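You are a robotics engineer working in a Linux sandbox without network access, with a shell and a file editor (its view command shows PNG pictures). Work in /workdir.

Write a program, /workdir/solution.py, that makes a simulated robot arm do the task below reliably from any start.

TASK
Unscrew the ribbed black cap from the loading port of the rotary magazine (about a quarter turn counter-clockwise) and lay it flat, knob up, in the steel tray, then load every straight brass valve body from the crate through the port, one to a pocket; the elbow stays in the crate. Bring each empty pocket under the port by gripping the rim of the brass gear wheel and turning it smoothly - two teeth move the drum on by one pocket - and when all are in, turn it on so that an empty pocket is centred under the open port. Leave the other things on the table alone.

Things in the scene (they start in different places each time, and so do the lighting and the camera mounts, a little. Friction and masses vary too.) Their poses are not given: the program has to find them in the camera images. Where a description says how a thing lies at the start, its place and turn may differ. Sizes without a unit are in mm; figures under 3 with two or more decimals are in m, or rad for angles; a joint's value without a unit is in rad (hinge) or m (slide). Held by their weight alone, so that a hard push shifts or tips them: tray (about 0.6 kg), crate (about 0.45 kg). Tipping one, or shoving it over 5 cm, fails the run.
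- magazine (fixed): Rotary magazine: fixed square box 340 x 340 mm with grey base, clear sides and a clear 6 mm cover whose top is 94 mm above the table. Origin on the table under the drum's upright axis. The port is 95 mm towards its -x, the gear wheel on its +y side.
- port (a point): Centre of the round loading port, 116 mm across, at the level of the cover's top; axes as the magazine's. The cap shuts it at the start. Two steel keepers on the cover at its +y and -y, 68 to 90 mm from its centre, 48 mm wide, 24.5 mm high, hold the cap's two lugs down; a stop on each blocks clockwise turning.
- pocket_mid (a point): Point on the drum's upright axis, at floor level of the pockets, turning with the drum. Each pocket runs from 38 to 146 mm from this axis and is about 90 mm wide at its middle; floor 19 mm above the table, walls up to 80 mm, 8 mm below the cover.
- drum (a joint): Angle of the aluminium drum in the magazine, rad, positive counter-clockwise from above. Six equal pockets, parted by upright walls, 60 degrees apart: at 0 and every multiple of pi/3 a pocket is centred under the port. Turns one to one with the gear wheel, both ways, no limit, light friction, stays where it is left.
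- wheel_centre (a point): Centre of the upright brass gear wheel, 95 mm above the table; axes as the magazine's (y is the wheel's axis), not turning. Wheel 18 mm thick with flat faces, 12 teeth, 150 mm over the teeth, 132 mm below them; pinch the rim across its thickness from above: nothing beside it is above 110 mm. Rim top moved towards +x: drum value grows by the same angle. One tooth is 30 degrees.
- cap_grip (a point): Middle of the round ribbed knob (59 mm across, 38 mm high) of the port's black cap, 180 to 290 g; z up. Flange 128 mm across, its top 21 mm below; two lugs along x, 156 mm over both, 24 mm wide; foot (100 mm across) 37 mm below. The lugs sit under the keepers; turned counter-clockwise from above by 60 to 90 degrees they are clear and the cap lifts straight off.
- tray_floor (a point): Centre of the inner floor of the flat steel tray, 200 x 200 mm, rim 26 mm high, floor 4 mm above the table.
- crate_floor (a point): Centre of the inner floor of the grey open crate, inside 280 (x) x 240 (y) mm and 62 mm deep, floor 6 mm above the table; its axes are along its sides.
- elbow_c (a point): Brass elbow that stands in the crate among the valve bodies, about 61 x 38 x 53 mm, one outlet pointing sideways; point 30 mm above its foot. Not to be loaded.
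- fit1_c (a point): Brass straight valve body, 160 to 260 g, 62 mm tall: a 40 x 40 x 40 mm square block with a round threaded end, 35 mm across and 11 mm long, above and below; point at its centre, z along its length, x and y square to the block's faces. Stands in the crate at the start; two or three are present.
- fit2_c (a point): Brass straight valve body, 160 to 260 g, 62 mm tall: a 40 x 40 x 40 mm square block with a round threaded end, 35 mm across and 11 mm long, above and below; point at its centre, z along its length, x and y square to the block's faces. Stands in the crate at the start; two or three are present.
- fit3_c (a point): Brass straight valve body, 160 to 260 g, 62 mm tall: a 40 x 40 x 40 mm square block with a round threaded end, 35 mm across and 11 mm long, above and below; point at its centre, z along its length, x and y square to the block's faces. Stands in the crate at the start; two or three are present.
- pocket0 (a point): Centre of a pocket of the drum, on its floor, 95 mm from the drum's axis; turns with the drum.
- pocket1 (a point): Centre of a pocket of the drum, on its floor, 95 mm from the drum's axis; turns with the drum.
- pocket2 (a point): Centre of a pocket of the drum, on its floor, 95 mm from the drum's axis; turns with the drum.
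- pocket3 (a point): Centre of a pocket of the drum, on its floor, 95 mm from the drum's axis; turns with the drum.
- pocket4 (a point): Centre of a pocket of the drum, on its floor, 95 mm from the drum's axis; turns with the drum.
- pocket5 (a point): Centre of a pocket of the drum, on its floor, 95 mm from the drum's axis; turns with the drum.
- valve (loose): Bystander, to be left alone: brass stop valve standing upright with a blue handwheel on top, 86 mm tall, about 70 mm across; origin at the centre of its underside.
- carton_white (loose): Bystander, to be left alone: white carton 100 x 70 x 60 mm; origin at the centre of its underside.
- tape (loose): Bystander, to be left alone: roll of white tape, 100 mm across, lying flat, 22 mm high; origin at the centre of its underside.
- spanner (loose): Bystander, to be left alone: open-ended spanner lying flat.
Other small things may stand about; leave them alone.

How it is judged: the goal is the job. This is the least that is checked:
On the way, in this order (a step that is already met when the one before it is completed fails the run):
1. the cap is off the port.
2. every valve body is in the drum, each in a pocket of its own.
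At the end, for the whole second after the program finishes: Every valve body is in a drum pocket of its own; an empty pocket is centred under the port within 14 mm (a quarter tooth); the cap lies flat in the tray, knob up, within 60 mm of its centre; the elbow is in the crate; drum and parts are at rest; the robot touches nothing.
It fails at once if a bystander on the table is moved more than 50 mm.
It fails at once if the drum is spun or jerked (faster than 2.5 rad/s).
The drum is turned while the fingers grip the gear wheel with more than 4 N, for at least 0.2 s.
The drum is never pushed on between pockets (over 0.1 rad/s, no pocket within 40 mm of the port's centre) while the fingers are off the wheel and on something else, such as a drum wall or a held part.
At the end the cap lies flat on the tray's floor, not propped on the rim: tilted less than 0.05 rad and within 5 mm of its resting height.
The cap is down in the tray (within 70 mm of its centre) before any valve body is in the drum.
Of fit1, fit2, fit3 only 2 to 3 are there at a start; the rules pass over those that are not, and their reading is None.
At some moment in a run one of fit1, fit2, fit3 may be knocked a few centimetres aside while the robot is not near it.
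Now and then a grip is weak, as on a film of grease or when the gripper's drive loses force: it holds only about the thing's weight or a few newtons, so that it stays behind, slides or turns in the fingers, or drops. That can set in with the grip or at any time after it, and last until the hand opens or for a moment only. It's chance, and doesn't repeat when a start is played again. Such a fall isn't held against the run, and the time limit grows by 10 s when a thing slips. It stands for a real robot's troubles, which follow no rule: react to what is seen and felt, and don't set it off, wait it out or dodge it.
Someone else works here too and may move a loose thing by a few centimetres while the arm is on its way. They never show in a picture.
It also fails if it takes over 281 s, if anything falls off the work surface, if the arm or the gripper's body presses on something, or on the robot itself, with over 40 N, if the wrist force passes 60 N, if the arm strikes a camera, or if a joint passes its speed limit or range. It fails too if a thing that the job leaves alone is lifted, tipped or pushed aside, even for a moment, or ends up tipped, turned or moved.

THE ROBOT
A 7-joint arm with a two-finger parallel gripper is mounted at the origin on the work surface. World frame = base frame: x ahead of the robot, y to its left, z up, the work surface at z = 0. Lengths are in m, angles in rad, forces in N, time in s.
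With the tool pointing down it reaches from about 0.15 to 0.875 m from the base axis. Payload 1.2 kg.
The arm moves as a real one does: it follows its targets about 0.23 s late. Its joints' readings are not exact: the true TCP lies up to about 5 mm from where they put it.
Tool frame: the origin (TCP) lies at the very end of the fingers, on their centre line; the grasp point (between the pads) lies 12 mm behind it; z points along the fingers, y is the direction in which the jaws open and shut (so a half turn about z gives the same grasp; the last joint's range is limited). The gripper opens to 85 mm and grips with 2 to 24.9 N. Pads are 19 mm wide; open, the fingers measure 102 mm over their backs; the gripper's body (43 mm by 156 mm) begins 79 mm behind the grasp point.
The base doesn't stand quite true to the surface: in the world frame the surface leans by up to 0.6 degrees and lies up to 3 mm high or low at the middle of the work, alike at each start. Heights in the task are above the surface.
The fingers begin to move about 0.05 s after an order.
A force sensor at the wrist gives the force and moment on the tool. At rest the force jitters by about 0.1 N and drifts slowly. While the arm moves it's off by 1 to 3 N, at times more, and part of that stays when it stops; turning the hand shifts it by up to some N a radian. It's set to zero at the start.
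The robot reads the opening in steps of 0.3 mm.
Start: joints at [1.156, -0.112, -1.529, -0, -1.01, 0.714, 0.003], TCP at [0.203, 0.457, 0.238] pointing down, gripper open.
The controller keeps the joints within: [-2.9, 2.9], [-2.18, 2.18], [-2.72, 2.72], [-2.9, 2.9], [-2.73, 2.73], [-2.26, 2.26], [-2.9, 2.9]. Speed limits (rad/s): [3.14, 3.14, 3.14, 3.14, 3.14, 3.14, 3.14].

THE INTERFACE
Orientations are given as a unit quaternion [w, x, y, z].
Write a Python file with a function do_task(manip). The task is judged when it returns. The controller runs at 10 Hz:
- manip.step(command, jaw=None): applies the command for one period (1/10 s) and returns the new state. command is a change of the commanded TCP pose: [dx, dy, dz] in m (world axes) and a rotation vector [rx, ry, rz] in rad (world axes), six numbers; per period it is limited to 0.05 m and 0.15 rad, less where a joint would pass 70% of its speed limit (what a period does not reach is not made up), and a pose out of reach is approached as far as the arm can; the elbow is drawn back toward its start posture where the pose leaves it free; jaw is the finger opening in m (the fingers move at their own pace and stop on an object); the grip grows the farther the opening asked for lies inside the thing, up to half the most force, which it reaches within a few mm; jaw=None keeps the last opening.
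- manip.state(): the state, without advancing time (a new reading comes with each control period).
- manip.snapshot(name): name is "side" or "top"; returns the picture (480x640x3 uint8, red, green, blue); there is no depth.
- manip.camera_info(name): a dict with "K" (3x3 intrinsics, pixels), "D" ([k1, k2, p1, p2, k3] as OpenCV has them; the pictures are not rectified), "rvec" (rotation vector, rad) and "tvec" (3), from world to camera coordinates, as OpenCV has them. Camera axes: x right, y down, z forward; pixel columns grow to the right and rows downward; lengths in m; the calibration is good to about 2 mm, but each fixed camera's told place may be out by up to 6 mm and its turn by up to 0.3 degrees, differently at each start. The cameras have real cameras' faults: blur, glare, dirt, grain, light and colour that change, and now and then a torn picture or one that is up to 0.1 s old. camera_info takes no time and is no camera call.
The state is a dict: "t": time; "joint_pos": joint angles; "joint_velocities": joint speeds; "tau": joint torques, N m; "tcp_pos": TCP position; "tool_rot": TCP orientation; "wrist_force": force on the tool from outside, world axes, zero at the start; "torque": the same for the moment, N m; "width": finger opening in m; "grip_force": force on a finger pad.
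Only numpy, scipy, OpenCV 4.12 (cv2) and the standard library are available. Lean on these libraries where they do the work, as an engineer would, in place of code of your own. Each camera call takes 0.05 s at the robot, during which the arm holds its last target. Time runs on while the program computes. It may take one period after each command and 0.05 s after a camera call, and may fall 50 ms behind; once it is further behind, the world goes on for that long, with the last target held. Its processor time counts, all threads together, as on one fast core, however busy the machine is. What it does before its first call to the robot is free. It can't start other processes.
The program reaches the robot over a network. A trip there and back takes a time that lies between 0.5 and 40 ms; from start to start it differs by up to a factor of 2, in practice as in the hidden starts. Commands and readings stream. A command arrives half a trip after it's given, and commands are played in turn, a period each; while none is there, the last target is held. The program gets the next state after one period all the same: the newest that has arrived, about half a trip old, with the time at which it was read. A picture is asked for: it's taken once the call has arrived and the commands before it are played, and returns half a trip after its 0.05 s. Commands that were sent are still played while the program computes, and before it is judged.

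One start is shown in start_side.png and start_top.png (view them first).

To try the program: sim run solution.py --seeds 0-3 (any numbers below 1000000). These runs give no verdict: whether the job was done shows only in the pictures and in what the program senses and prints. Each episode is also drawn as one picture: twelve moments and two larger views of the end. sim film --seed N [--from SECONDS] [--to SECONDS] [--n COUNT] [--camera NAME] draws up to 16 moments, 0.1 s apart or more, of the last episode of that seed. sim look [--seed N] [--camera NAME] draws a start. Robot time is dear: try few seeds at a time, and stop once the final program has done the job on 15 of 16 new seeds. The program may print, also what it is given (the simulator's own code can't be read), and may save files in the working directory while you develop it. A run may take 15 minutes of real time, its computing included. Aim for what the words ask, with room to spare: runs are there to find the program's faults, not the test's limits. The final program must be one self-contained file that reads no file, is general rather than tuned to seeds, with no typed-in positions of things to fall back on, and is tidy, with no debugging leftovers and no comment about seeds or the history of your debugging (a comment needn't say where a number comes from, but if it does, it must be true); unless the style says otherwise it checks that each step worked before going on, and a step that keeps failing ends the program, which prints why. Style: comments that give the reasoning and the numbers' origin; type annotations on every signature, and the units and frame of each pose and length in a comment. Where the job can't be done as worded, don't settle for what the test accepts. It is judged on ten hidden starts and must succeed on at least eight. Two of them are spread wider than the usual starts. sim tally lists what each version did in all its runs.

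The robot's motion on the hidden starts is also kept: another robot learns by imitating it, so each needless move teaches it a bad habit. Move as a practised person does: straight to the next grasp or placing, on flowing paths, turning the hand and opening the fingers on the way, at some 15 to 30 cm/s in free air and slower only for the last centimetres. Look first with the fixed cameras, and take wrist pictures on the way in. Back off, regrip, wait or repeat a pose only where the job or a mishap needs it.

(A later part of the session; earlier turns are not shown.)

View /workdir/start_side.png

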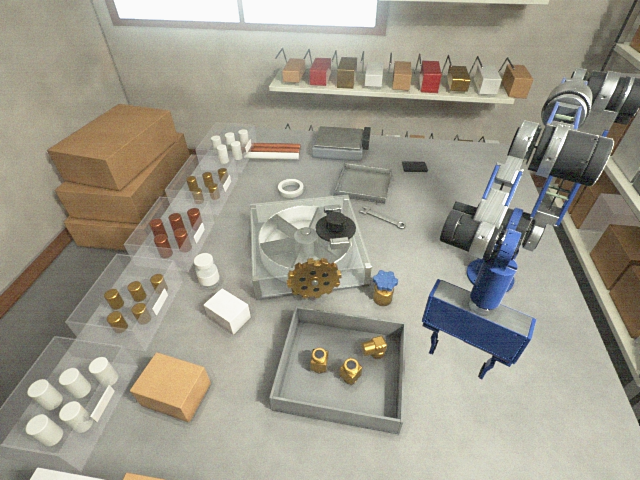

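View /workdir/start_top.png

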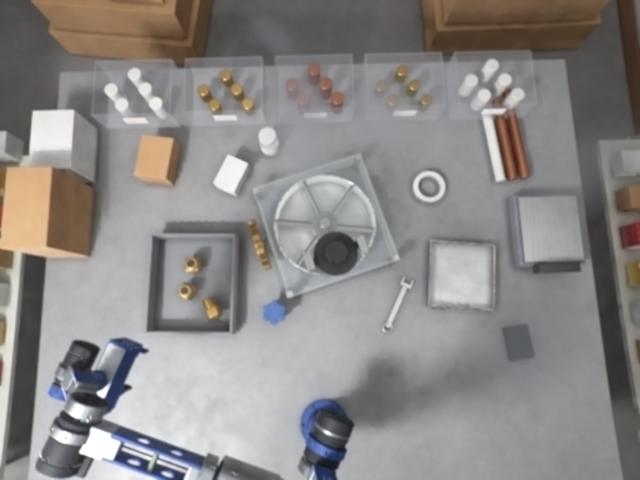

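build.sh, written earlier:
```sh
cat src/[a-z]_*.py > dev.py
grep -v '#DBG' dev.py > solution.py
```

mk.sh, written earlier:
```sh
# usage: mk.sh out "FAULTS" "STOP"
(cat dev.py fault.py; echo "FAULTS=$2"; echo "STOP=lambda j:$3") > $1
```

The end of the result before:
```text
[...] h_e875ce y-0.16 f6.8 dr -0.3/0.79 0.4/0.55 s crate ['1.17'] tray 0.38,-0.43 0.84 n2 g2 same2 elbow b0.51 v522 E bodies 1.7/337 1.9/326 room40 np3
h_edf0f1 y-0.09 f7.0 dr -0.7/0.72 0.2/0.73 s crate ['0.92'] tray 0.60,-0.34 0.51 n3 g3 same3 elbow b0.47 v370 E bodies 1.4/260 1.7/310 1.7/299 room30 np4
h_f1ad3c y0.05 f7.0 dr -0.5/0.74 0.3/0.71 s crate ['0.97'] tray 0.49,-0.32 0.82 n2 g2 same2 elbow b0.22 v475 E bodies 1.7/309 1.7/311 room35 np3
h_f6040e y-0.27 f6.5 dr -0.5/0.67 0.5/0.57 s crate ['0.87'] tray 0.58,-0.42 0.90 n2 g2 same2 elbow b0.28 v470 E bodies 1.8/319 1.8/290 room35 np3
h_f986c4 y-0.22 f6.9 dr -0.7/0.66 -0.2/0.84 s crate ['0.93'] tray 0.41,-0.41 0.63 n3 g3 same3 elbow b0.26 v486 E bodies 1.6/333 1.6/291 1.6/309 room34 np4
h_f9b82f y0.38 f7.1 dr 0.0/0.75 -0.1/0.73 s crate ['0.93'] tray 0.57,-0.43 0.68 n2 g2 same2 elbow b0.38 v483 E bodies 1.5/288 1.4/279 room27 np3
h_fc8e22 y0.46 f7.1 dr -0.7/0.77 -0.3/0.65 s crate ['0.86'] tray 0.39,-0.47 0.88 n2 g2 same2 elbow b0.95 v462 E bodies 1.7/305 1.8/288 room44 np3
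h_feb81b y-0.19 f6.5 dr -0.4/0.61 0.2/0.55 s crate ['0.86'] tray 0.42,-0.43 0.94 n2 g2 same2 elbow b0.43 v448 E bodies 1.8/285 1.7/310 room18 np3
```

```bash
cd /workdir && ls && wc -l src/*.py && cat build.sh && cat src/a_head.py src/b_vision.py
```

```bash
cd /workdir && cat src/c_arm.py; cat t12.py t13.py mk.sh
```

```text
build.sh
data
dev.py
ed.py
f1.py
f2.py
fault.py
grab.py
lib0.py
logs
mk.sh
mont.py
out1.txt
out2.txt
pics
pl.py
solution.py
sp.py
sp2.py
src
start_side.png
start_top.png
t1.py
t10.py
t11.py
t12.py
t13.py
t2.py
t3.py
t4.py
t5.py
t6.py
t7.py
t8.py
t9.py
zoom.py
  129 src/a_head.py
  612 src/b_vision.py
  253 src/c_arm.py
  681 src/d_job.py
 1675 total
cat src/[a-z]_*.py > dev.py
grep -v '#DBG' dev.py > solution.py
"""Load the brass valve bodies into the rotary magazine.

Order of work: look, unscrew the cap and lay it in the tray, then turn an empty pocket under
the port and load a body, once per body, and last turn an empty pocket under the port.

Units are m, rad, N and s. Points are in the world frame (x ahead, y left, z up from the
table) unless a comment names another frame. A yaw is counter-clockwise from world x.
Dimensions come from the task sheet unless marked "measured" (read off the camera pictures).
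"""
from __future__ import annotations

from collections import deque
from dataclasses import dataclass
from enum import Enum, auto
from itertools import product
from typing import Any, Callable, Sequence

import cv2
import numpy as np
from scipy.ndimage import gaussian_filter1d, median_filter
from scipy.optimize import minimize
from scipy.spatial import ConvexHull
from scipy.spatial.transform import Rotation

Array = np.ndarray
cv2.setNumThreads(1)  # all threads' time is charged, so more of them gain nothing

UP = np.array([0.0, 0.0, 1.0])
PITCH = np.pi / 3  # rad from one pocket to the next

# Magazine, m. Its frame: origin on the table under the drum's axis, the port towards -x.
MAG_HALF = 0.170
COVER_Z = 0.094
KEEPER_Z = COVER_Z + 0.0245
PORT = np.array([-0.095, 0.0, 0.0])
PORT_R = 0.058
POCKET_Z = 0.019
DRUM_WALL_Z = 0.080
DRUM_R = 0.146
WHEEL = np.array([0.0, 0.197, 0.095])  # centre; y is measured
WHEEL_R = 0.075
WHEEL_THICK = 0.018
HOLE_R = 0.036  # measured: six dark holes, 30 degrees either side of the top at drum angle 0

# Cap, m; heights from the underside of its foot.
KNOB_D = 0.059
KNOB_MID = 0.037
KNOB_TOP = 0.056
FLANGE_R = 0.064
FLANGE_TOP = 0.016
FLANGE_THICK = 0.007  # measured
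LUG_R = 0.078
CAP_SEAT_Z = 0.085  # measured: the foot's height above the table while the cap is in the port

# Valve body, m.
BLOCK = 0.040
BODY_LEN = 0.062
END_R = 0.0175
BORE_R = 0.011  # measured

# The part of the table that is searched: (x from, x to, y from, y to), m; the arm's reach.
WORK_AREA = (0.10, 0.85, -0.70, 0.70)


class Failure(Exception):
    """A step that cannot be completed; the message says why."""


def rot_z(yaw: float) -> Array:
    """Rotation matrix for a turn by yaw (rad) about z."""
    c, s = np.cos(yaw), np.sin(yaw)
    return np.array([[c, -s, 0.0], [s, c, 0.0], [0.0, 0.0, 1.0]])


def wrap(angle: Any, period: float = 2 * np.pi) -> Any:
    """The equivalent of angle (rad) within half a period of zero."""
    return (angle + period / 2) % period - period / 2


def at_height(point: Array, z: float) -> Array:
    """The point (m) above or below `point` at height z."""
    return np.array([point[0], point[1], z])


def flat_distance(a: Array, b: Array) -> float:
    """Horizontal distance (m) between two points."""
    return float(np.hypot(a[0] - b[0], a[1] - b[1]))


def circle(count: int, start: float = 0.0) -> Array:
    """count unit vectors round the xy plane, the first at angle start (rad)."""
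    a = start + np.arange(count) * 2 * np.pi / count
    return np.stack([np.cos(a), np.sin(a), np.zeros(count)], -1)


def climb(score: Callable[[Array], float], start: Sequence[float], steps: Sequence[float],
          budget: int = 120) -> tuple[Array, float]:
    """The local maximum of score near start, and its value; steps set each parameter's scale."""
    origin, scale = np.array(start, float), np.array(steps, float)
    simplex = np.vstack([np.zeros(len(origin)), np.eye(len(origin))])
    found = minimize(lambda p: -score(origin + p * scale), simplex[0], method="Nelder-Mead",
                     options={"initial_simplex": simplex, "xatol": 0.05, "fatol": np.inf,
                              "maxfev": budget})
    return origin + found.x * scale, -float(found.fun)


def shifts(reach: float, step: float) -> Array:
    """A square grid of horizontal offsets (m), shape (n, 3), out to +-reach."""
    line = np.arange(-reach, reach + step / 2, step)
    return np.array([(x, y, 0.0) for x, y in product(line, line)])


@dataclass
class Frame:
    """An upright frame: origin (m, world) and yaw (rad)."""
    origin: Array
    yaw: float

    def to_world(self, local: Any) -> Array:
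        return self.origin + np.asarray(local) @ rot_z(self.yaw).T

    def to_local(self, world: Any) -> Array:
        return (np.asarray(world) - self.origin) @ rot_z(self.yaw)

    def covers(self, point: Array, half: Any) -> bool:
        """Whether point (m, world) is over the rectangle of half sizes `half` (m)."""
        return bool(np.all(np.abs(self.to_local(point)[:2]) < half))


# --------------------------------------------------------------------------- pictures

class Camera:
    """A fixed camera. `shift` (m, world) is how far from their agreed place it sees things."""

    def __init__(self, name: str, info: dict[str, Any]) -> None:
        self.name = name
        self.K, self.D = np.asarray(info["K"], float), np.asarray(info["D"], float)
        self.R = Rotation.from_rotvec(np.ravel(info["rvec"])).as_matrix()
        self.t = np.ravel(info["tvec"]).astype(float)
        self.shift = np.zeros(3)

    @property
    def centre(self) -> Array:
        """The lens's place (m, world)."""
        return -self.R.T @ self.t - self.shift

    def pixels(self, points: Array) -> Array:
        """Pixels (..., 2) of world points (..., 3); cv2.projectPoints, less its slow Jacobian."""
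        q = (points + self.shift) @ self.R.T + self.t
        x, y = q[..., 0] / q[..., 2], q[..., 1] / q[..., 2]
        k1, k2, p1, p2, k3 = self.D
        r2 = x * x + y * y
        gain = 1 + r2 * (k1 + r2 * (k2 + r2 * k3))
        u = x * gain + 2 * p1 * x * y + p2 * (r2 + 2 * x * x)
        v = y * gain + 2 * p2 * x * y + p1 * (r2 + 2 * y * y)
        return np.stack([u * self.K[0, 0] + self.K[0, 2], v * self.K[1, 1] + self.K[1, 2]], -1)

    def sample(self, image: Array, points: Array) -> Array:
        """The image's values where it shows the world points (..., 3)."""
        uv = self.pixels(points).astype(np.float32)
        rows = uv.reshape(len(uv) if uv.ndim > 2 else 1, -1, 2)
        values = cv2.remap(image, rows, None, cv2.INTER_LINEAR, borderMode=cv2.BORDER_REPLICATE)
        return values.reshape(points.shape[:-1] + image.shape[2:])


def plan_grid(area: Sequence[float], z: float, step: float) -> Array:
    """World points (rows along x, columns along y) over area (x0, x1, y0, y1) at height z (m)."""
    x, y = np.meshgrid(np.arange(area[0], area[1], step), np.arange(area[2], area[3], step),
                       indexing="ij")
    return np.stack([x, y, np.full_like(x, z)], -1)


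def around(point: Array, reach: float) -> tuple[float, float, float, float]:
    """The square area (x0, x1, y0, y1), m, out to reach from point."""
    return point[0] - reach, point[0] + reach, point[1] - reach, point[1] + reach


class View:
    """One picture as two maps that hardly depend on the light: log brightness and brassiness."""

    def __init__(self, camera: Camera, picture: Array) -> None:
        self.camera = camera
        image = cv2.GaussianBlur(picture.astype(np.float32), (0, 0), 0.7)
        # Most of the table is bare and grey, so its median is the colour of the light.
        table = camera.sample(image, plan_grid(WORK_AREA, 0.0, 0.03)).reshape(-1, 3)
        red, green, blue = (channel / max(float(level), 1.0) for channel, level
                            in zip(cv2.split(image), np.median(table, 0)))
        self.light_map = cv2.log((red + green + blue) / 3 + 0.1)
        # Brass has much less blue than red and green; the constant keeps tinted shadows from counting.
        yellow = (np.minimum(red, 1.25 * green) - blue) / (red + 0.8)
        # A veil of glare tints whole regions: take off the local median (on a grid of 10 pixels).
        tint = cv2.resize(median_filter(cv2.blur(yellow, (5, 5))[5::10, 5::10], 11), yellow.shape[::-1])
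        yellow -= np.minimum(tint, 0.03)  # what is yellower than that is a carton, not a tint
        # Glare also washes colour out unevenly, so each pixel is held against its yellowest
        # neighbour, though never against less than the picture's noise and colourfulness allow.
        low, middle, high = np.percentile(yellow[::4, ::4], (10.0, 40.0, 99.0))
        least = max(0.35 * high, min(8 * (middle - low), 0.7 * high), 0.03)
        full = np.maximum(cv2.dilate(yellow, np.ones((3, 3))), np.float32(least))
        self.brass_map = np.clip(yellow / full * 1.6 - 0.35, 0.0, 1.0)
        self.blue_map = (blue - red) / (blue + 0.15)

    def light(self, points: Array) -> Array:
        return self.camera.sample(self.light_map, points)

    def brass(self, points: Array) -> Array:
        return self.camera.sample(self.brass_map, points)

    def edge(self, points: Array, across: Array) -> Array:
        """Strength, 0 to 1, of an edge of either sign along points (..., n, 3); across in m.

        The step is capped and the root taken, so that a whole faint outline outweighs a few
        strong edges.
        """
        step = np.clip(self.light(points + across) - self.light(points - across), -0.2, 0.2)
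        return np.sqrt(np.abs(step.mean(-1)) / 0.2)


def rectangle(half: Any, z: float, count: int = 12) -> tuple[Array, Array]:
    """Points (4, count, 3) on a rectangle's sides at height z (m), and their outward normals."""
    out = circle(4)[:, None, :]
    along = np.cross(UP, out) * np.linspace(-0.88, 0.88, count)[:, None]
    return (out + along) * np.append(half, 0.0) + z * UP, out


# --------------------------------------------------------------------------- the magazine

ARCS = circle(60).reshape(12, 5, 3)
WHEEL_PLANE = np.array([[0.0, 0.0, 1.0], [1.0, 0.0, 0.0], [0.0, 0.0, 0.0]])  # angle 0 is the top
COVER_EDGE, COVER_OUT = rectangle((MAG_HALF, MAG_HALF), COVER_Z)
WHEEL_DISC = np.vstack([circle(12) * 0.058, circle(6) * 0.03]) @ WHEEL_PLANE  # m from its centre


def flange_score(view: View, centres: Array) -> Array:
    """Fit of the cap's flange with its top's centre at each of centres (m). Glare can whiten it."""
    return view.edge(centres[..., None, None, :] + ARCS * FLANGE_R, ARCS * 0.003).mean(-1)


def housing_score(view: View, magazine: Frame, offsets: Array) -> Array:
    """Fit of the cover's outline and the shut cap, for each world offset (m)."""
    outline = view.edge(offsets[..., None, None, :] + magazine.to_world(COVER_EDGE),
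                        COVER_OUT @ rot_z(magazine.yaw).T * 0.003).mean(-1)
    cap = magazine.to_world(PORT + (CAP_SEAT_Z + FLANGE_TOP) * UP)
    return outline + 1.5 * flange_score(view, cap + offsets)


def wheel_face_score(view: View, magazine: Frame, offsets: Array, drum: float) -> Array:
    """Fit of the wheel's six holes at drum angle `drum` (rad), for each world offset (m)."""
    holes = WHEEL + [0.0, WHEEL_THICK / 2, 0.0] + circle(6, drum + PITCH / 2) @ WHEEL_PLANE * HOLE_R
    # The holes are 16 mm across (measured), and both darker and less yellow than the face.
    rings = np.array([0.004, 0.012])[:, None, None, None] * (circle(8) @ WHEEL_PLANE)
    points = offsets[..., None, None, None, :] + magazine.to_world(holes[:, None] + rings)
    darker = np.clip(np.diff(view.light(points), axis=-3), -0.5, 0.5)
    return (darker + np.diff(view.brass(points), axis=-3) / 2).mean((-1, -2, -3))


def wheel_edge_score(top: View, centres: Array, yaw: float) -> Array:
    """Fit of the wheel, a thin brass bar from above, at each of centres (m) with the given yaw."""
    ends = [[x, y, 0.0] for x, y in product((-0.088, 0.088), (-0.005, 0.005))]
    flanks = [[x, y, 0.0] for x, y in product((-0.04, 0.0, 0.04), (-0.03, 0.03))]
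    on, past, beside = (top.brass(centres[..., None, :] + p @ rot_z(yaw).T).mean(-1)
                        for p in (WHEEL_DISC, np.array(ends), np.array(flanks)))
    return on - past / 2 - beside


def drum_wall_score(view: View, magazine: Frame, offsets: Array, drum: float) -> Array:
    """Fit of the drum's walls, thin dark lines from above, for each world offset (m)."""
    along = circle(6, drum + PITCH / 2)
    lines = np.linspace(0.05, 0.135, 10)[:, None, None] * along + DRUM_WALL_Z * UP
    lines = lines + np.array([-0.007, 0.0, 0.007])[:, None, None, None] * np.cross(UP, along)
    light = view.light(offsets[..., None, None, None, :] + magazine.to_world(lines))
    return np.clip(np.diff(light, 2, axis=-3) / 0.2, -1.0, 1.0).mean((-1, -2, -3))


def peaks(score: Array, spacing: int, count: int) -> Array:
    """Indices (n, 2) of the highest local maxima of a map, best first; spacing in cells."""
    found = np.argwhere((score > 0) & (score == cv2.dilate(score, np.ones((spacing, spacing)))))
    return found[np.argsort(-score[tuple(found.T)])[:count]]


def find_magazine(top: View, side: View) -> tuple[Frame, float]:
    """The magazine's frame and the drum angle (rad, modulo a pitch), with the cap still on.

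    Each camera's told pose is some mm out, so the model is placed in each picture separately.
    The mean is taken as the truth, and each camera keeps its difference from it as its shift.
    """
    # The wheel comes first, since colour survives glare better than the grey parts' edges do.
    grid = plan_grid(WORK_AREA, WHEEL[2], 0.005)
    thin = cv2.morphologyEx(top.brass(grid), cv2.MORPH_TOPHAT, np.ones((11, 11)))  # no cartons
    blobs = cv2.GaussianBlur(thin, (0, 0), 6) * (1 + cv2.GaussianBlur(side.brass(grid), (0, 0), 6))
    centres = (grid[tuple(peaks(blobs, 13, 8).T)][:, None] + shifts(0.024, 0.008)).reshape(-1, 3)
    yaws = np.arange(-np.pi / 2, np.pi / 2, 0.08)  # the port is on the half that faces the robot
    table = np.array([wheel_edge_score(top, centres, yaw)
                      * (1 + side.brass(centres[:, None] + WHEEL_DISC @ rot_z(yaw).T).mean(-1))
                      for yaw in yaws])
    i, j = np.unravel_index(table.argmax(), table.shape)
    wheel = centres[j]

    def frame(yaw: float) -> Frame:
        return Frame(wheel - rot_z(yaw) @ WHEEL, yaw)

    def top_score(yaw: float, offsets: Array) -> Array:
        return housing_score(top, frame(yaw), offsets) + wheel_edge_score(top, wheel + offsets, yaw)

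    # The housing fixes the yaw; the wheel's holes then give the side view's offset and the drum.
    near, angles = shifts(0.015, 0.005), np.arange(0.0, PITCH, PITCH / 8)
    turns = yaws[i] + np.arange(-0.25, 0.26, 0.025)
    table = np.array([top_score(yaw, near) for yaw in turns])
    i, j = np.unravel_index(table.argmax(), table.shape)
    yaw, top_shift = turns[i], near[j]
    near = shifts(0.02, 0.004)
    table = np.array([wheel_face_score(side, frame(yaw), near, angle)
< truncated lines 355-509 >
...e in which it was found

    def solids(self) -> list[Array]:
        return [self.frame.to_world(solid) for solid in self.shape.solids]

    def looks_the_same(self, side: View) -> bool:
        """Whether the side picture shows at its place just what it showed when the part was found."""
        middle = tuple(side.camera.pixels(self.frame.origin + 0.04 * UP))
        was, now = (cv2.getRectSubPix(view.light_map, (21, 25), middle) for view in (self.side or side, side))
        Part.ncc = cv2.matchTemplate(now, was, cv2.TM_CCOEFF_NORMED)[0, 0]  #DBG
        return self.side is not None and cv2.matchTemplate(now, was, cv2.TM_CCOEFF_NORMED)[0, 0] > 0.8


def fill_hull(image: Array, pixels: Array, value: float) -> None:
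    """Paint the convex hull of pixels (n, 2) into image, to a sixteenth of a pixel."""
    cv2.fillConvexPoly(image, cv2.convexHull((pixels * 16).astype(np.int32)), value, cv2.LINE_8, 4)


def in_sight(view: View, hiding: Sequence[Array], points: Array) -> Array:
    """1 for each world point (m) that none of the convex solids `hiding` covers in view, else 0."""
    seen = np.ones_like(view.light_map)
    for solid in hiding:
        fill_hull(seen, view.camera.pixels(solid), 0.0)
    return view.camera.sample(seen, points)


class Evidence:
    """A view's vote on each pixel: 1 for brass, -1 for none, 0 where the line of sight is cut."""
    ZOOM = 2  # outlines are drawn this much finer than the picture

    def __init__(self, view: View, hiding: Sequence[Array], window: Array | None = None) -> None:
        """hiding: convex solids (m) in the way; window: an opening (m) that must be seen through."""
        self.view, self.camera = view, view.camera
        self.weight = 0.3 if view.camera.name == "top" else 1.0  # its colours are smeared
        self.seen = np.full(view.brass_map.shape, float(window is None), np.float32)
        if window is not None:
            fill_hull(self.seen, self.camera.pixels(window), 1.0)
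        self.brass = cv2.morphologyEx(view.brass_map, cv2.MORPH_CLOSE, np.ones((3, 3))) * self.seen
        self.blank(hiding)

    def blank(self, solids: Sequence[Array]) -> None:
        """Take no more votes from the pixels that solids (m, world) cover."""
        for solid, image in product(solids, (self.seen, self.brass)):
            fill_hull(image, self.camera.pixels(solid), 0.0)

    def brass_used(self, solids: Sequence[Array]) -> None:
        """Stop the brass of a part that has been found (solids, m) from voting for another."""
        for solid in solids:
            fill_hull(self.brass, self.camera.pixels(solid), 0.4)

    def sees(self, point: Array) -> bool:
        """Whether a part's width round point (m, world) is in sight."""
        return bool(self.camera.sample(self.seen, point + circle(8) * 0.012).mean() > 0.7)

    def bore(self, near: Array) -> tuple[Array, float]:
        """Foot (m) of a body standing near `near`, and how plain its bore is: over 1 if there is one."""
        step, ring = 0.002, circle(8) * (BORE_R + END_R) / 2
        grid = plan_grid(around(near, 0.035), near[2] + BODY_LEN, step)
        light = self.view.light(grid)
        middle = cv2.GaussianBlur(light, (0, 0), 2.0)
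        # The end face must be brighter than the bore all round, which no mere shadow is.
        steps = np.sort([np.clip(np.roll(light, np.round(d[:2] / step).astype(int), (0, 1)) - middle,
                                 -0.3, 0.6) for d in ring], 0)
        contrast = cv2.GaussianBlur((steps[:3].mean(0) + steps.mean(0)) / 1.2, (0, 0), 1.0)[8:-8, 8:-8]
        best = np.unravel_index(contrast.argmax(), contrast.shape)
        mouth = grid[8:-8, 8:-8][best]
        # The divisors lie between what bodies and elbows scored in trial pictures.
        if self.camera.name == "top":
            return at_height(mouth, near[2]), float(contrast[best]) / 0.38
        hole = self.view.brass(mouth + ring).mean() - self.view.brass(mouth + ring * 0.35).mean()
        return at_height(mouth, near[2]), float(contrast[best] + hole) / 0.88

    def scorer(self, near: Array, shape: Shape) -> Callable[[Array], float]:
        """A function giving the votes for a part close to `near` (m) at an (x, y, yaw) from there."""
        anchor, half = near + 0.03 * UP, 28
        middle = tuple(self.camera.pixels(anchor))
        # Over a few cm the projection is as good as linear, which makes each trial cheap.
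        slope = (self.camera.pixels(anchor + np.eye(3) * 0.02)
                 - self.camera.pixels(anchor - np.eye(3) * 0.02)) / 0.04 * self.ZOOM
        brass, seen = (cv2.getRectSubPix(image, (2 * half + 1,) * 2, middle)
                       for image in (self.brass, self.seen))
        votes = cv2.resize(2 * brass - seen, None, fx=self.ZOOM, fy=self.ZOOM)
        votes *= self.weight / self.ZOOM ** 2

        def score(pose: Array) -> float:
            turn = rot_z(pose[2]).T @ slope
            origin = at_height(pose, -0.03) @ slope + (len(votes) - 1) / 2
            mask = np.zeros_like(votes)
            for solid in shape.solids:
                fill_hull(mask, solid @ turn + origin, 1.0)
            return float(np.vdot(mask, votes))

        return score


def fit_outline(evidence: Sequence[Evidence], shape: Shape, nears: Sequence[Array]) -> Part:
    """The best pose of shape; nears (m) is where each view shows the middle of its footprint."""
    scorers = [e.scorer(near, shape) for e, near in zip(evidence, nears)]

    def votes(pose: Array) -> float:
        return sum(score(pose) for score in scorers)

    middle = at_height(np.vstack(shape.solids).mean(0), 0.0)
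    turns = np.linspace(0, shape.period, 12, endpoint=False)
    starts = [np.append((-rot_z(turn) @ middle)[:2], turn) for turn in turns]
    best, fit = climb(votes, max(starts, key=votes), [0.002, 0.002, 0.12], 40)
    side = next((e.view for e in evidence if e.camera.name == "side"), None)
    return Part(shape, Frame(np.mean(nears, 0) + at_height(best, 0.0), float(best[2])), fit, side=side)


def identify(evidence: Sequence[Evidence], spot: Array, others: Sequence[Shape]) -> Part | None:
    """The part that rests at spot (m): a standing body if a bore faces up, else one of `others`."""
    evidence = [e for e in evidence if e.sees(spot + 0.045 * UP)]
    if not evidence:
        return None
    feet, bores = zip(*(e.bore(spot) for e in evidence))
    if max(bores) > 1.0:
        plainest = feet[int(np.argmax(bores))]
        part = fit_outline(evidence, STANDING,
                           [foot if flat_distance(foot, plainest) < 0.012 else plainest for foot in feet])
    else:
        part = max((fit_outline(evidence, shape, [spot] * len(evidence)) for shape in others),
                   key=lambda fit: fit.votes)
    part.bore = max(bores)
    # A part in plain view gets 200 to 450 votes for each unit of weight, and a third of that in glare.
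    enough = (0 if part.bore > 1.0 else 40) * sum(e.weight for e in evidence)
    return part if part.votes > enough else None


def brass_spots(evidence: Sequence[Evidence], area: Sequence[float], z: float) -> Array:
    """Places (n, 3), m, at height z where the views agree on a part-sized piece of brass."""
    grid = plan_grid(area, z + 0.03, 0.004)
    total, agreed = np.zeros(grid.shape[:2], np.float32), np.ones(grid.shape[:2], bool)
    for e in evidence:
        brass, seen = e.camera.sample(e.brass, grid), e.camera.sample(e.seen, grid)
        if e.camera.name == "top":  # a carton's colour is much the same, but it is far wider
            brass = cv2.morphologyEx(brass, cv2.MORPH_TOPHAT, np.ones((15, 15)))
        total += cv2.GaussianBlur(brass, (0, 0), 3)
        # Parts cannot hide each other from the top view, so it has to be the surer of the two.
        needed = 0.4 if e.camera.name == "top" else 0.12
        agreed &= cv2.GaussianBlur(brass + 1 - seen, (0, 0), 3) > needed
    return grid[tuple(peaks((total - 0.4) * agreed, 9, 8).T)] - 0.03 * UP


def find_stop_valve(top: View, hiding: Sequence[Array]) -> list[Array]:
    """The bystander with the blue handwheel as a solid (m, world), if it is to be seen."""
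    grid = plan_grid(WORK_AREA, 0.080, 0.005)
    blue = top.camera.sample(top.blue_map, grid) * in_sight(top, hiding, grid)
    blob = cv2.GaussianBlur(blue, (0, 0), 3) - cv2.GaussianBlur(blue, (0, 0), 12)
    return [at_height(grid[tuple(peak)], 0.0) + cylinder(0.040, 0.0, 0.086) for peak in peaks(blob - 0.06, 15, 3)]


def find_parts(evidence: Sequence[Evidence], area: Sequence[float], z: float,
               allowed: Callable[[Array], bool], others: Sequence[Shape]) -> list[Part]:
    """The brass parts that rest at height z (m) on allowed places in area. Uses the evidence up."""
    parts: list[Part] = []
    for spot in brass_spots(evidence, area, z):
        if allowed(spot) and all(flat_distance(spot, p.frame.origin) > 0.03 for p in parts):
            part = identify(evidence, spot, others)
            if part is not None:
                parts.append(part)
                for e in evidence:
                    e.brass_used(part.solids())
    return parts


# --------------------------------------------------------------------------- the cap, off its seat

@dataclass
class Cap:
    """The cap: the middle of its foot's underside (m, world) and its axis (unit, knob end)."""
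    foot: Array
    axis: Array

    @property
    def tilt(self) -> Rotation:
        """The shortest turn from upright to this cap's axis."""
        return Rotation.align_vectors(self.axis, UP)[0]

    def to_world(self, local: Array) -> Array:
        x = np.cross([0.0, 1.0, 0.0], self.axis)
        x /= np.linalg.norm(x)
        return self.foot + local @ np.array([x, np.cross(self.axis, x), self.axis])


def cap_score(view: View, cap: Cap) -> float:
    """Fit (0 to 1) of the outlines of the flange and, less sure, of the knob's top."""
    out = cap.to_world(ARCS) - cap.foot
    # On the camera's side the flange's outline is its lower edge.
    lower = (out @ (view.camera.centre - cap.foot) > 0)[..., None] * FLANGE_THICK
    flange = cap.foot + out * FLANGE_R + cap.axis * (FLANGE_TOP - lower)
    knob = cap.foot + out * KNOB_D / 2 + cap.axis * KNOB_TOP
    edges = view.edge(np.array([flange, knob]), out * 0.003).mean(-1)
    inside, outside = view.light(np.array([flange - out * 0.004, flange + out * 0.004]))
    return float(edges @ [0.35, 0.2] + 0.45 * np.clip((outside - inside) / 0.6, 0.0, 1.0).mean())


def find_level_cap(view: View, near: Array, reach: float, hiding: Sequence[Array] = ()) -> tuple[Cap, float]:
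    """The cap, level at the height of `near` and within reach (m) of it, and its edge's contrast."""
    rim = near + FLANGE_TOP * UP + ARCS * FLANGE_R
    arcs = ARCS[in_sight(view, hiding, rim).min(-1) > 0.5]
    if len(arcs) < 4:
        return Cap(near, UP), 0.0

    def contrast(feet: Array) -> Array:
        centres = feet[..., None, None, :] + FLANGE_TOP * UP
        step = view.light(centres + arcs * (FLANGE_R + 0.003)) - view.light(centres + arcs * (FLANGE_R - 0.003))
        return np.sqrt(np.abs(step.mean(-1))).mean(-1) ** 2

    feet = near + shifts(reach, 0.003)
    best, fit = climb(lambda p: contrast(at_height(p, near[2])), feet[contrast(feet).argmax(), :2], [0.001] * 2, 25)
    return Cap(at_height(best, near[2]), UP), fit


def find_cap(views: Sequence[View], magazine: Frame) -> tuple[Cap, float]:
    """The cap, knob up but perhaps aslant, on the magazine or down on the table, and its fit."""
    step = 0.004
    radius = np.hypot(*np.mgrid[-20:21, -20:21]) * step
    outer, inner = abs(radius - FLANGE_R - 0.008) < 0.006, abs(radius - FLANGE_R + 0.012) < 0.010
    kernel = (outer / outer.sum() - inner / inner.sum()).astype(np.float32)

    def posed(p: Array) -> Cap:
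        """p: the flange's centre (m), which stays put as the tilt changes, and two slopes."""
        axis = np.array([p[3], p[4], 1.0]) / np.sqrt(1 + p[3] ** 2 + p[4] ** 2)
        return Cap(p[:3] - axis * FLANGE_TOP, axis)

    def score(p: Array) -> float:
        return float(np.mean([cap_score(view, posed(p)) for view in views]))

    guesses = []
    for z in (0.0, 0.015, 0.035, CAP_SEAT_Z, COVER_Z + 0.008):  # heights at which its foot can rest
        grid = plan_grid(WORK_AREA, z + FLANGE_TOP, step)
        dark = sum(np.clip(cv2.filter2D(view.light(grid), -1, kernel), 0.0, 0.8) for view in views)
        places = grid[tuple(peaks(dark, 15, 3).T)]
        guesses += [np.append(place, [0.0, 0.0]) for place in places
                    if magazine.covers(place, MAG_HALF + 0.005) == (z >= CAP_SEAT_Z)]
    slopes = np.vstack([np.zeros(3), circle(4) * 0.25])[:, :2]
    fits = [climb(score, np.append(guess[:3], slope), [0.003] * 3 + [0.08] * 2, 60)
            for guess in sorted(guesses, key=score)[-2:] for slope in slopes]
    if not fits:
        return Cap(np.zeros(3), UP), 0.0
    best, fit = climb(score, max(fits, key=lambda f: f[1])[0], [0.002] * 3 + [0.05] * 2, 120)
    return posed(best), fit


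def find_lugs(view: View, cap: Cap, hiding: Sequence[Array] = ()) -> float | None:
    """The yaw (rad, modulo pi) of the cap's lugs if both stand out as dark tabs, else None."""
    points = cap.to_world(np.array([circle(72) * r for r in (LUG_R - 0.007, LUG_R - 0.003)]) + FLANGE_TOP * UP)
    light = gaussian_filter1d(view.light(points).mean(0), 1.0, mode="wrap")
    # A lug is 20 degrees wide, so the flange's edge is bare 25 degrees to either side of it.
    tab = (np.minimum(np.roll(light, 5), np.roll(light, -5)) - light) * in_sight(view, hiding, points).min(0)
    both = np.minimum(tab[:36], tab[36:])
    find_lugs.fit = both.max()  #DBG
    return float(both.argmax() * np.pi / 36) if both.max() > 0.12 else None


def tray_shift(before: Sequence[View], now: Sequence[View], tray: Frame, hiding: Sequence[Array]) -> Array:
    """How far (m, world) the tray has moved between two looks, from what shows of its rim."""
    step, reach = 0.003, 20
    grid = tray.to_world(plan_grid(around(np.zeros(3), 0.12 + reach * step), TRAY.rim_z, step))
    rim = np.abs(np.abs(tray.to_local(grid)[..., :2]).max(-1) - TRAY.half[0]) < 0.015
    match = 0.0
    for old, new in zip(before, now):
        seen = cv2.erode(in_sight(new, hiding, grid), np.ones((3, 3)))
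        # Only fine detail is compared, since the arm's soft shadow comes and goes.
        was, is_now = (np.clip(light - cv2.GaussianBlur(light, (0, 0), 3), -0.08, 0.08)
                       for light in (old.light(grid), new.light(grid)))
        template = (was * rim)[reach:-reach, reach:-reach].astype(np.float32)
        match = match + cv2.matchTemplate(is_now * seen, template, cv2.TM_CCORR)
    best = np.array(np.unravel_index(match.argmax(), match.shape))
    tray_shift.fit = (match.max(), match[reach, reach], (best - reach) * 3)  #DBG
    if match.max() < 1.3 * match[reach, reach]:
        return np.zeros(3)
    return rot_z(tray.yaw) @ np.append((best - reach) * step, 0.0)
```

```text
# --------------------------------------------------------------------------- the arm

DT = 0.1  # s per command
CRUISE = 0.28  # m/s in free air
CREEP = 0.06  # m/s where something may be met: the lag then builds up some 35 N at most
FEEL = 0.015  # m/s for setting a thing down
ACCEL = 0.7  # m/s^2, along and across the path
TURN_RATE = 1.35  # rad/s; the controller allows 1.5
TURN_ACCEL = 2.5  # rad/s^2
OPEN = 0.085  # m
SENSOR_BACK = 0.22  # m from the TCP to the force sensor, measured from moments and side forces
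FIRM = 8.0  # N on a pad; a sound grip reads 12.4
FINGER_LEN = 0.091  # m from the TCP to the gripper's body


@dataclass
class Pose:
    """A TCP pose: position (m, world) and orientation (tool to world)."""
    pos: Array
    rot: Rotation


def pointing_down(yaw: float) -> Rotation:
    """The tool pointing down with its x axis at yaw (rad); the jaws shut square to that."""
    return Rotation.from_euler("xz", [np.pi, yaw])


def yaw_of(rot: Rotation) -> float:
    """The yaw (rad) as pointing_down takes it; a tilt about the jaws' axis does not alter it."""
    x, y, _ = rot.apply([0.0, 1.0, 0.0])
    return float(np.arctan2(x, -y))


def bearing(point: Array) -> float:
    """The direction (rad) of point (m, world) from the robot's base."""
    return float(np.arctan2(point[1], point[0]))


def turn_between(start: Pose, goal: Pose) -> Array:
    """The rotation vector (rad, world) from start to goal that stays within the last joint's range."""
    turn = (goal.rot * start.rot.inv()).as_rotvec()
    # That joint is at mid range with the tool's x axis towards the base, and cannot pass the far side.
    joint = [wrap(yaw_of(pose.rot) - bearing(pose.pos) - np.pi) for pose in (start, goal)]
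    if abs(joint[1] - joint[0] + bearing(goal.pos) - bearing(start.pos) - turn[2]) > np.pi:
        turn = turn * (1 - 2 * np.pi / np.linalg.norm(turn))
    return turn


def smoothstep(x: Any) -> Any:
    """Eases from 0 to 1 as x goes from 0 to 1."""
    x = np.clip(x, 0.0, 1.0)
    return x * x * (3 - 2 * x)


def arch(start: Array, start_dir: Array, end: Array, end_dir: Array, lift: float) -> Array:
    """Points (m) of a Bezier arch that leaves along start_dir and arrives against end_dir.

    Its handles reach `lift` (m) above the higher end.
    """
    z = max(start[2], end[2]) + lift
    handles = [p + d * (z - p[2]) / d[2] for p, d in ((start, start_dir), (end, end_dir))]
    s = np.linspace(0.0, 1.0, 80)[:, None]
    return ((1 - s) ** 3 * start + 3 * s * (1 - s) ** 2 * handles[0]
            + 3 * s * s * (1 - s) * handles[1] + s ** 3 * end)


def line(start: Array, end: Array) -> Array:
    """Points (m) about 2 mm apart from start to end."""
    return np.linspace(start, end, int(np.linalg.norm(end - start) / 0.002) + 2)


@dataclass
class Route:
    """One flowing move, a pose per period: straight out, through the air, straight in."""
    leave: list[Pose]
    fly: list[Pose]
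    arrive: list[Pose]


def schedule(leave: Array, fly: Array, arrive: Array, rot: Rotation, turn: Array,
             creep: tuple[float, float], end_speed: float) -> Route:
    """Time three joined runs of points (m). Along `fly` the hand turns from rot by `turn`.

    turn is a rotation vector (rad, world). creep gives the lengths (m) taken slowly at the start and at the end, where end_speed (m/s) is left.
    """
    points = np.vstack([leave, fly, arrive])
    stage = np.repeat([0, 1, 2], [len(leave), len(fly), len(arrive)])
    keep = np.append(True, np.linalg.norm(np.diff(points, axis=0), axis=1) > 1e-6)
    points, stage = points[keep], stage[keep]
    ds = np.linalg.norm(np.diff(points, axis=0), axis=1)
    s = np.append(0.0, np.cumsum(ds))
    heading = np.diff(points, axis=0) / ds[:, None]
    bend = np.pad(np.linalg.norm(np.diff(heading, axis=0), axis=1) / ((ds[1:] + ds[:-1]) / 2), 1)
    limit = np.clip(np.sqrt(ACCEL / np.maximum(bend, 1e-6)), CREEP, CRUISE)
    turn_time = 1.5 * np.linalg.norm(turn) / TURN_RATE  # an eased turn peaks at 1.5 times its mean
    flying = stage == 1
    limit[flying] = np.minimum(limit[flying], np.ptp(s[flying]) / max(turn_time, DT))
    slow = (s < creep[0]) | (s > s[-1] - creep[1])
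    limit[slow] = np.minimum(limit[slow], CREEP)
    limit[[0, -1]] = 0.0, end_speed
    # The fastest speeds that keep within every limit and can reach it in time.
    speed = np.sqrt((limit ** 2 + 2 * ACCEL * np.abs(s[:, None] - s)).min(1))
    t = np.append(0.0, np.cumsum(2 * ds / (speed[1:] + speed[:-1])))
    ticks = np.linspace(0.0, t[-1], int(np.ceil(t[-1] / DT)) + 1)[1:]
    places = np.stack([np.interp(ticks, t, axis) for axis in points.T], -1)
    begin, end = t[flying][[0, -1]]
    turned = Rotation.from_rotvec(smoothstep((ticks - begin) / (end - begin))[:, None] * turn) * rot
    poses = [Pose(place, turned[i]) for i, place in enumerate(places)]
    first, last = np.searchsorted(ticks, [begin, end])
    return Route(poses[:first], poses[first:last], poses[last:])


def eased(angle: float, rate: float) -> Array:
    """Angles (rad), one per period, easing from 0 to `angle` with a peak of `rate` (rad/s)."""
    periods = int(np.ceil(max(1.5 * abs(angle) / rate, np.sqrt(6 * abs(angle) / TURN_ACCEL), DT) / DT))
    return angle * smoothstep(np.arange(1, periods + 1) / periods)


class Outcome(Enum):
    DONE = auto()
    CONTACT = auto()  # stopped by a force
    LOST = auto()  # the fingers closed in: what they held has gone or shifted


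class Arm:
    """Keeps the commanded pose, which the controller only takes as changes, and the last state."""

    def __init__(self, manip: Any) -> None:
        self.manip = manip
        self.state = manip.state()
        self.target = self.pose
        self.in_step = False  # whether `target` is known to be the controller's own
        self.push = np.zeros(3)  # N, world: what stopped the last move that met something
        self.moment = np.zeros(3)  # N m, world, about the TCP, at that time
        self.forces: deque[Array] = deque([self.force], maxlen=7)
        self.log = []  #DBG
        self.tag = ""  #DBG

    @property
    def pose(self) -> Pose:
        """The TCP's pose as the joints read it."""
        return Pose(np.array(self.state["tcp_pos"]),
                    Rotation.from_quat(self.state["tool_rot"], scalar_first=True))

    @property
    def yaw(self) -> float:
        """The commanded yaw (rad)."""
        return yaw_of(self.target.rot)

    @property
    def force(self) -> Array:
        """The force on the tool (N, world), with the sensor's offset still in it."""
        return np.array(self.state["wrist_force"])

    @property
    def width(self) -> float:
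        """The finger opening (m)."""
        return float(self.state["width"])

    def solids(self) -> list[Array]:
        """Convex solids (m, world) a little larger than the hand and arm, for masking pictures."""
        self.state = self.manip.state()
        pose, inner = self.pose, self.width / 2
        finger = cuboid([-0.013, inner - 0.002, -FINGER_LEN], [0.013, inner + 0.018, 0.003])
        local = [finger, finger * [1, -1, 1], cuboid([-0.028, -0.085, -0.170], [0.028, 0.085, -0.085]),
                 cylinder(0.04, -0.30, -0.17), cylinder(0.10, -0.50, -0.28)]  # tool frame, measured
        hand = [pose.pos + pose.rot.apply(solid) for solid in local]
        forearm = np.vstack([hand[-1].mean(0) + cylinder(0.06, 0.0, 0.15), cylinder(0.06, 0.5, 0.8)])
        return [*hand, forearm]

    def step(self, pose: Pose, jaw: float | None = None) -> None:
        """Command pose, as far as one period allows, and an opening (m) if given."""
        move, turn = pose.pos - self.target.pos, (pose.rot * self.target.rot.inv()).as_rotvec()
        move = move * min(1.0, 0.045 / max(np.linalg.norm(move), 1e-9))
        turn = turn * min(1.0, 0.14 / max(np.linalg.norm(turn), 1e-9))
        self.state = self.manip.step(np.concatenate([move, turn]), jaw)
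        self.target = Pose(self.target.pos + move, Rotation.from_rotvec(turn) * self.target.rot)
        self.forces.append(self.force)
        self.log.append((self.tag, self.target.pos.copy(), self.target.rot.as_quat(), jaw, self.state))  #DBG

    def hold(self, periods: int, jaw: float | None = None) -> None:
        for _ in range(periods):
            self.step(self.target, jaw)

    def follow(self, poses: Sequence[Pose], jaw: float | None = None, limit: float = 15.0,
               least_width: float = 0.0) -> Outcome:
        """Run through poses until the force changes by limit (N) or the jaws pass least_width (m)."""
        zero = np.median(self.forces, 0)  # the sensor's offset wanders, so only changes count
        for pose in poses:
            self.step(pose, jaw)
            if self.width < least_width:
                return Outcome.LOST
            push = self.force - zero
            if np.linalg.norm(push) > limit:
                self.push = push
                self.moment = self.state["torque"] + np.cross(self.pose.rot.apply(-SENSOR_BACK * UP), self.force)
                # The target has run ahead of the arm: fetch it back, and give way a little.
                back = Pose(self.pose.pos + 0.003 * push / np.linalg.norm(push), self.target.rot)
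                self.step(back)
                self.step(back)
                return Outcome.CONTACT
        return Outcome.DONE

    def settle(self) -> None:
        """Let the lagging arm come within 3 mm of its target; the rest goes while the jaws close."""
        goal = self.target
        for _ in range(8):
            before = self.pose.pos
            if self.in_step and np.linalg.norm(before - goal.pos) < 0.003:
                return
            self.hold(1)
            if np.linalg.norm(self.pose.pos - before) < 0.0008:
                break
        # At rest and free, the reading is the controller's target. It starts some 3 mm from the
        # first reading, and motion that a joint could not make is dropped.
        if np.linalg.norm(self.force) < 5.0:
            self.target, self.in_step = self.pose, True
            if np.linalg.norm(self.target.pos - goal.pos) > 0.005:
                self.follow([Pose(p, goal.rot) for p in line(self.target.pos, goal.pos)[::2]] + [goal] * 3)

    def grip(self, size: float) -> float:
        """Close on a thing `size` (m) wide; the opening (m) at which the fingers come to rest."""
        for _ in range(12):
            before = self.width
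            self.hold(1, max(size - 0.015, 0.0))  # full force comes within a few mm
            pressing = self.state["grip_force"] > 1.0
            if abs(self.width - before) < 0.001 and (pressing or self.width < size - 0.01):
                break
            if self.state["grip_force"] > FIRM and abs(self.width - size) < 0.001:
                break
        return self.width

    def release(self, opening: float) -> None:
        """Open to `opening` (m), waiting only until the fingers are clear of what they held."""
        clear = min(opening - 0.001, self.width + 0.008)
        for _ in range(6):
            self.hold(1, opening)
            if self.width > clear:
                break

    def press_down(self, depth: float, least_width: float) -> Outcome:
        """Lower what is held by up to depth (m), until its support pushes back."""
        zero, start = np.median(self.forces, 0)[2], self.target
        for drop in np.arange(FEEL * DT, depth, FEEL * DT):
            self.step(Pose(start.pos - drop * UP, start.rot))
            if self.width < least_width:
                return Outcome.LOST
            if self.force[2] - zero > 4.5:  # above the heaviest load's 2.9 N and the sensor's error
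                self.step(Pose(at_height(start.pos, self.pose.pos[2]), start.rot))
                return Outcome.CONTACT
        return Outcome.DONE


from dev import *
import dev,pickle,glob,sys
from multiprocessing import Pool
def one(f):
    d=pickle.load(open(f,'rb'));out=[]
    class M:
        k=0
        def state(s): return d['state']
        def camera_info(s,c): return d[c+'_info']
        def snapshot(s,c): s.k+=1;return d[c][s.k%3]
    Job.say=lambda s,*a:out.append(a)
    try: j=Job(M())
    except Failure as e: return f+' FAIL '+str(e)+str(out),None
    g=j.glance_at_crate();v=[View(c,d[c.name][0]) for c in(j.top,j.side)]
    rs=read_drum(v[1],j.magazine,j.drum);fs=read_drum.fit;rt=read_drum(v[0],j.magazine,j.drum);ft=read_drum.fit
    gr=j.choose_grasp()
    s='%s mag %.2f,%.2f y%.2f f%.1f sh%.0f,%.0f dr %.1f/%.2f %.1f/%.2f %s crate %s tray %.2f,%.2f %.2f n%d g%d same%d elbow b%.2f v%d %s bodies %s room%.0f'%(f[5:-4],*j.magazine.origin[:2],j.magazine.yaw,find_magazine.fit,*j.top.shift[:2]*1e3,np.degrees((rs or np.nan)-j.drum),fs,np.degrees((rt or np.nan)-j.drum),ft,j.gauge.name[0],['%.2f'%a[1] for a in out if a[0]=='cratefit'],*j.tray.origin[:2],[a[1] for a in out if a[0]=='trayfit'][0],j.total,len(g),sum(p in j.bodies for p in g),j.elbow.bore,j.elbow.votes,'E' if j.elbow.shape is ELBOW else '?',' '.join('%.1f/%d'%(b.bore,b.votes) for b in j.bodies),gr.room*1e3)+' np%d'%len([a for a in out if a[0]=='parts'][0][1])
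    im=cv2.resize(d['top'][0],None,fx=1,fy=1);c=j.top
    def dr(P,col): cv2.polylines(im,[cv2.convexHull(np.round(c.pixels(P)*16).astype(np.int32))],True,col,1,cv2.LINE_AA,4)
    for fr,h,z in((j.magazine,(.17,.17),.094),(j.crate,CRATE.half,.068),(j.tray,TRAY.half,.026)): dr(fr.to_world(cuboid([-h[0],-h[1],z],[*h,z])),(0,255,0))
    for b in j.bodies: dr(b.solids()[0],(255,0,0))
    return s,im[130:350,110:540]
with Pool(4) as p: r=p.map(one,sorted(glob.glob('data/*.pkl')))
for s,_ in r: print(s)
ims=[i for _,i in r if i is not None][16:]
while len(ims)%4: ims.append(ims[0]*0)
cv2.imwrite('pics/z1.png',np.vstack([np.hstack(ims[i:i+4]) for i in range(0,len(ims),4)])[...,::-1])
from dev import *
import pickle,sys
rows=[]
for n in sys.argv[1:]:
    d=pickle.load(open(f'data/{n}.pkl','rb'));r=[]
    for c in('top','side'):
        im=np.median(d[c][:3],0).astype(np.uint8);v=View(Camera(c,d[c+'_info']),im)
        sl=np.s_[130:360,110:450] if c=='top' else np.s_[200:430,170:450]
        r+=[im[sl].copy(),cv2.cvtColor((v.brass_map*255).astype(np.uint8),cv2.COLOR_GRAY2RGB)[sl]]
    cv2.putText(r[0],n,(5,15),0,.5,(255,0,0));rows.append(cv2.resize(np.hstack(r),None,fx=1.25,fy=1.25))
cv2.imwrite('pics/z2.png',np.vstack(rows)[...,::-1])
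# usage: mk.sh out "FAULTS" "STOP"
(cat dev.py fault.py; echo "FAULTS=$2"; echo "STOP=lambda j:$3") > $1
```

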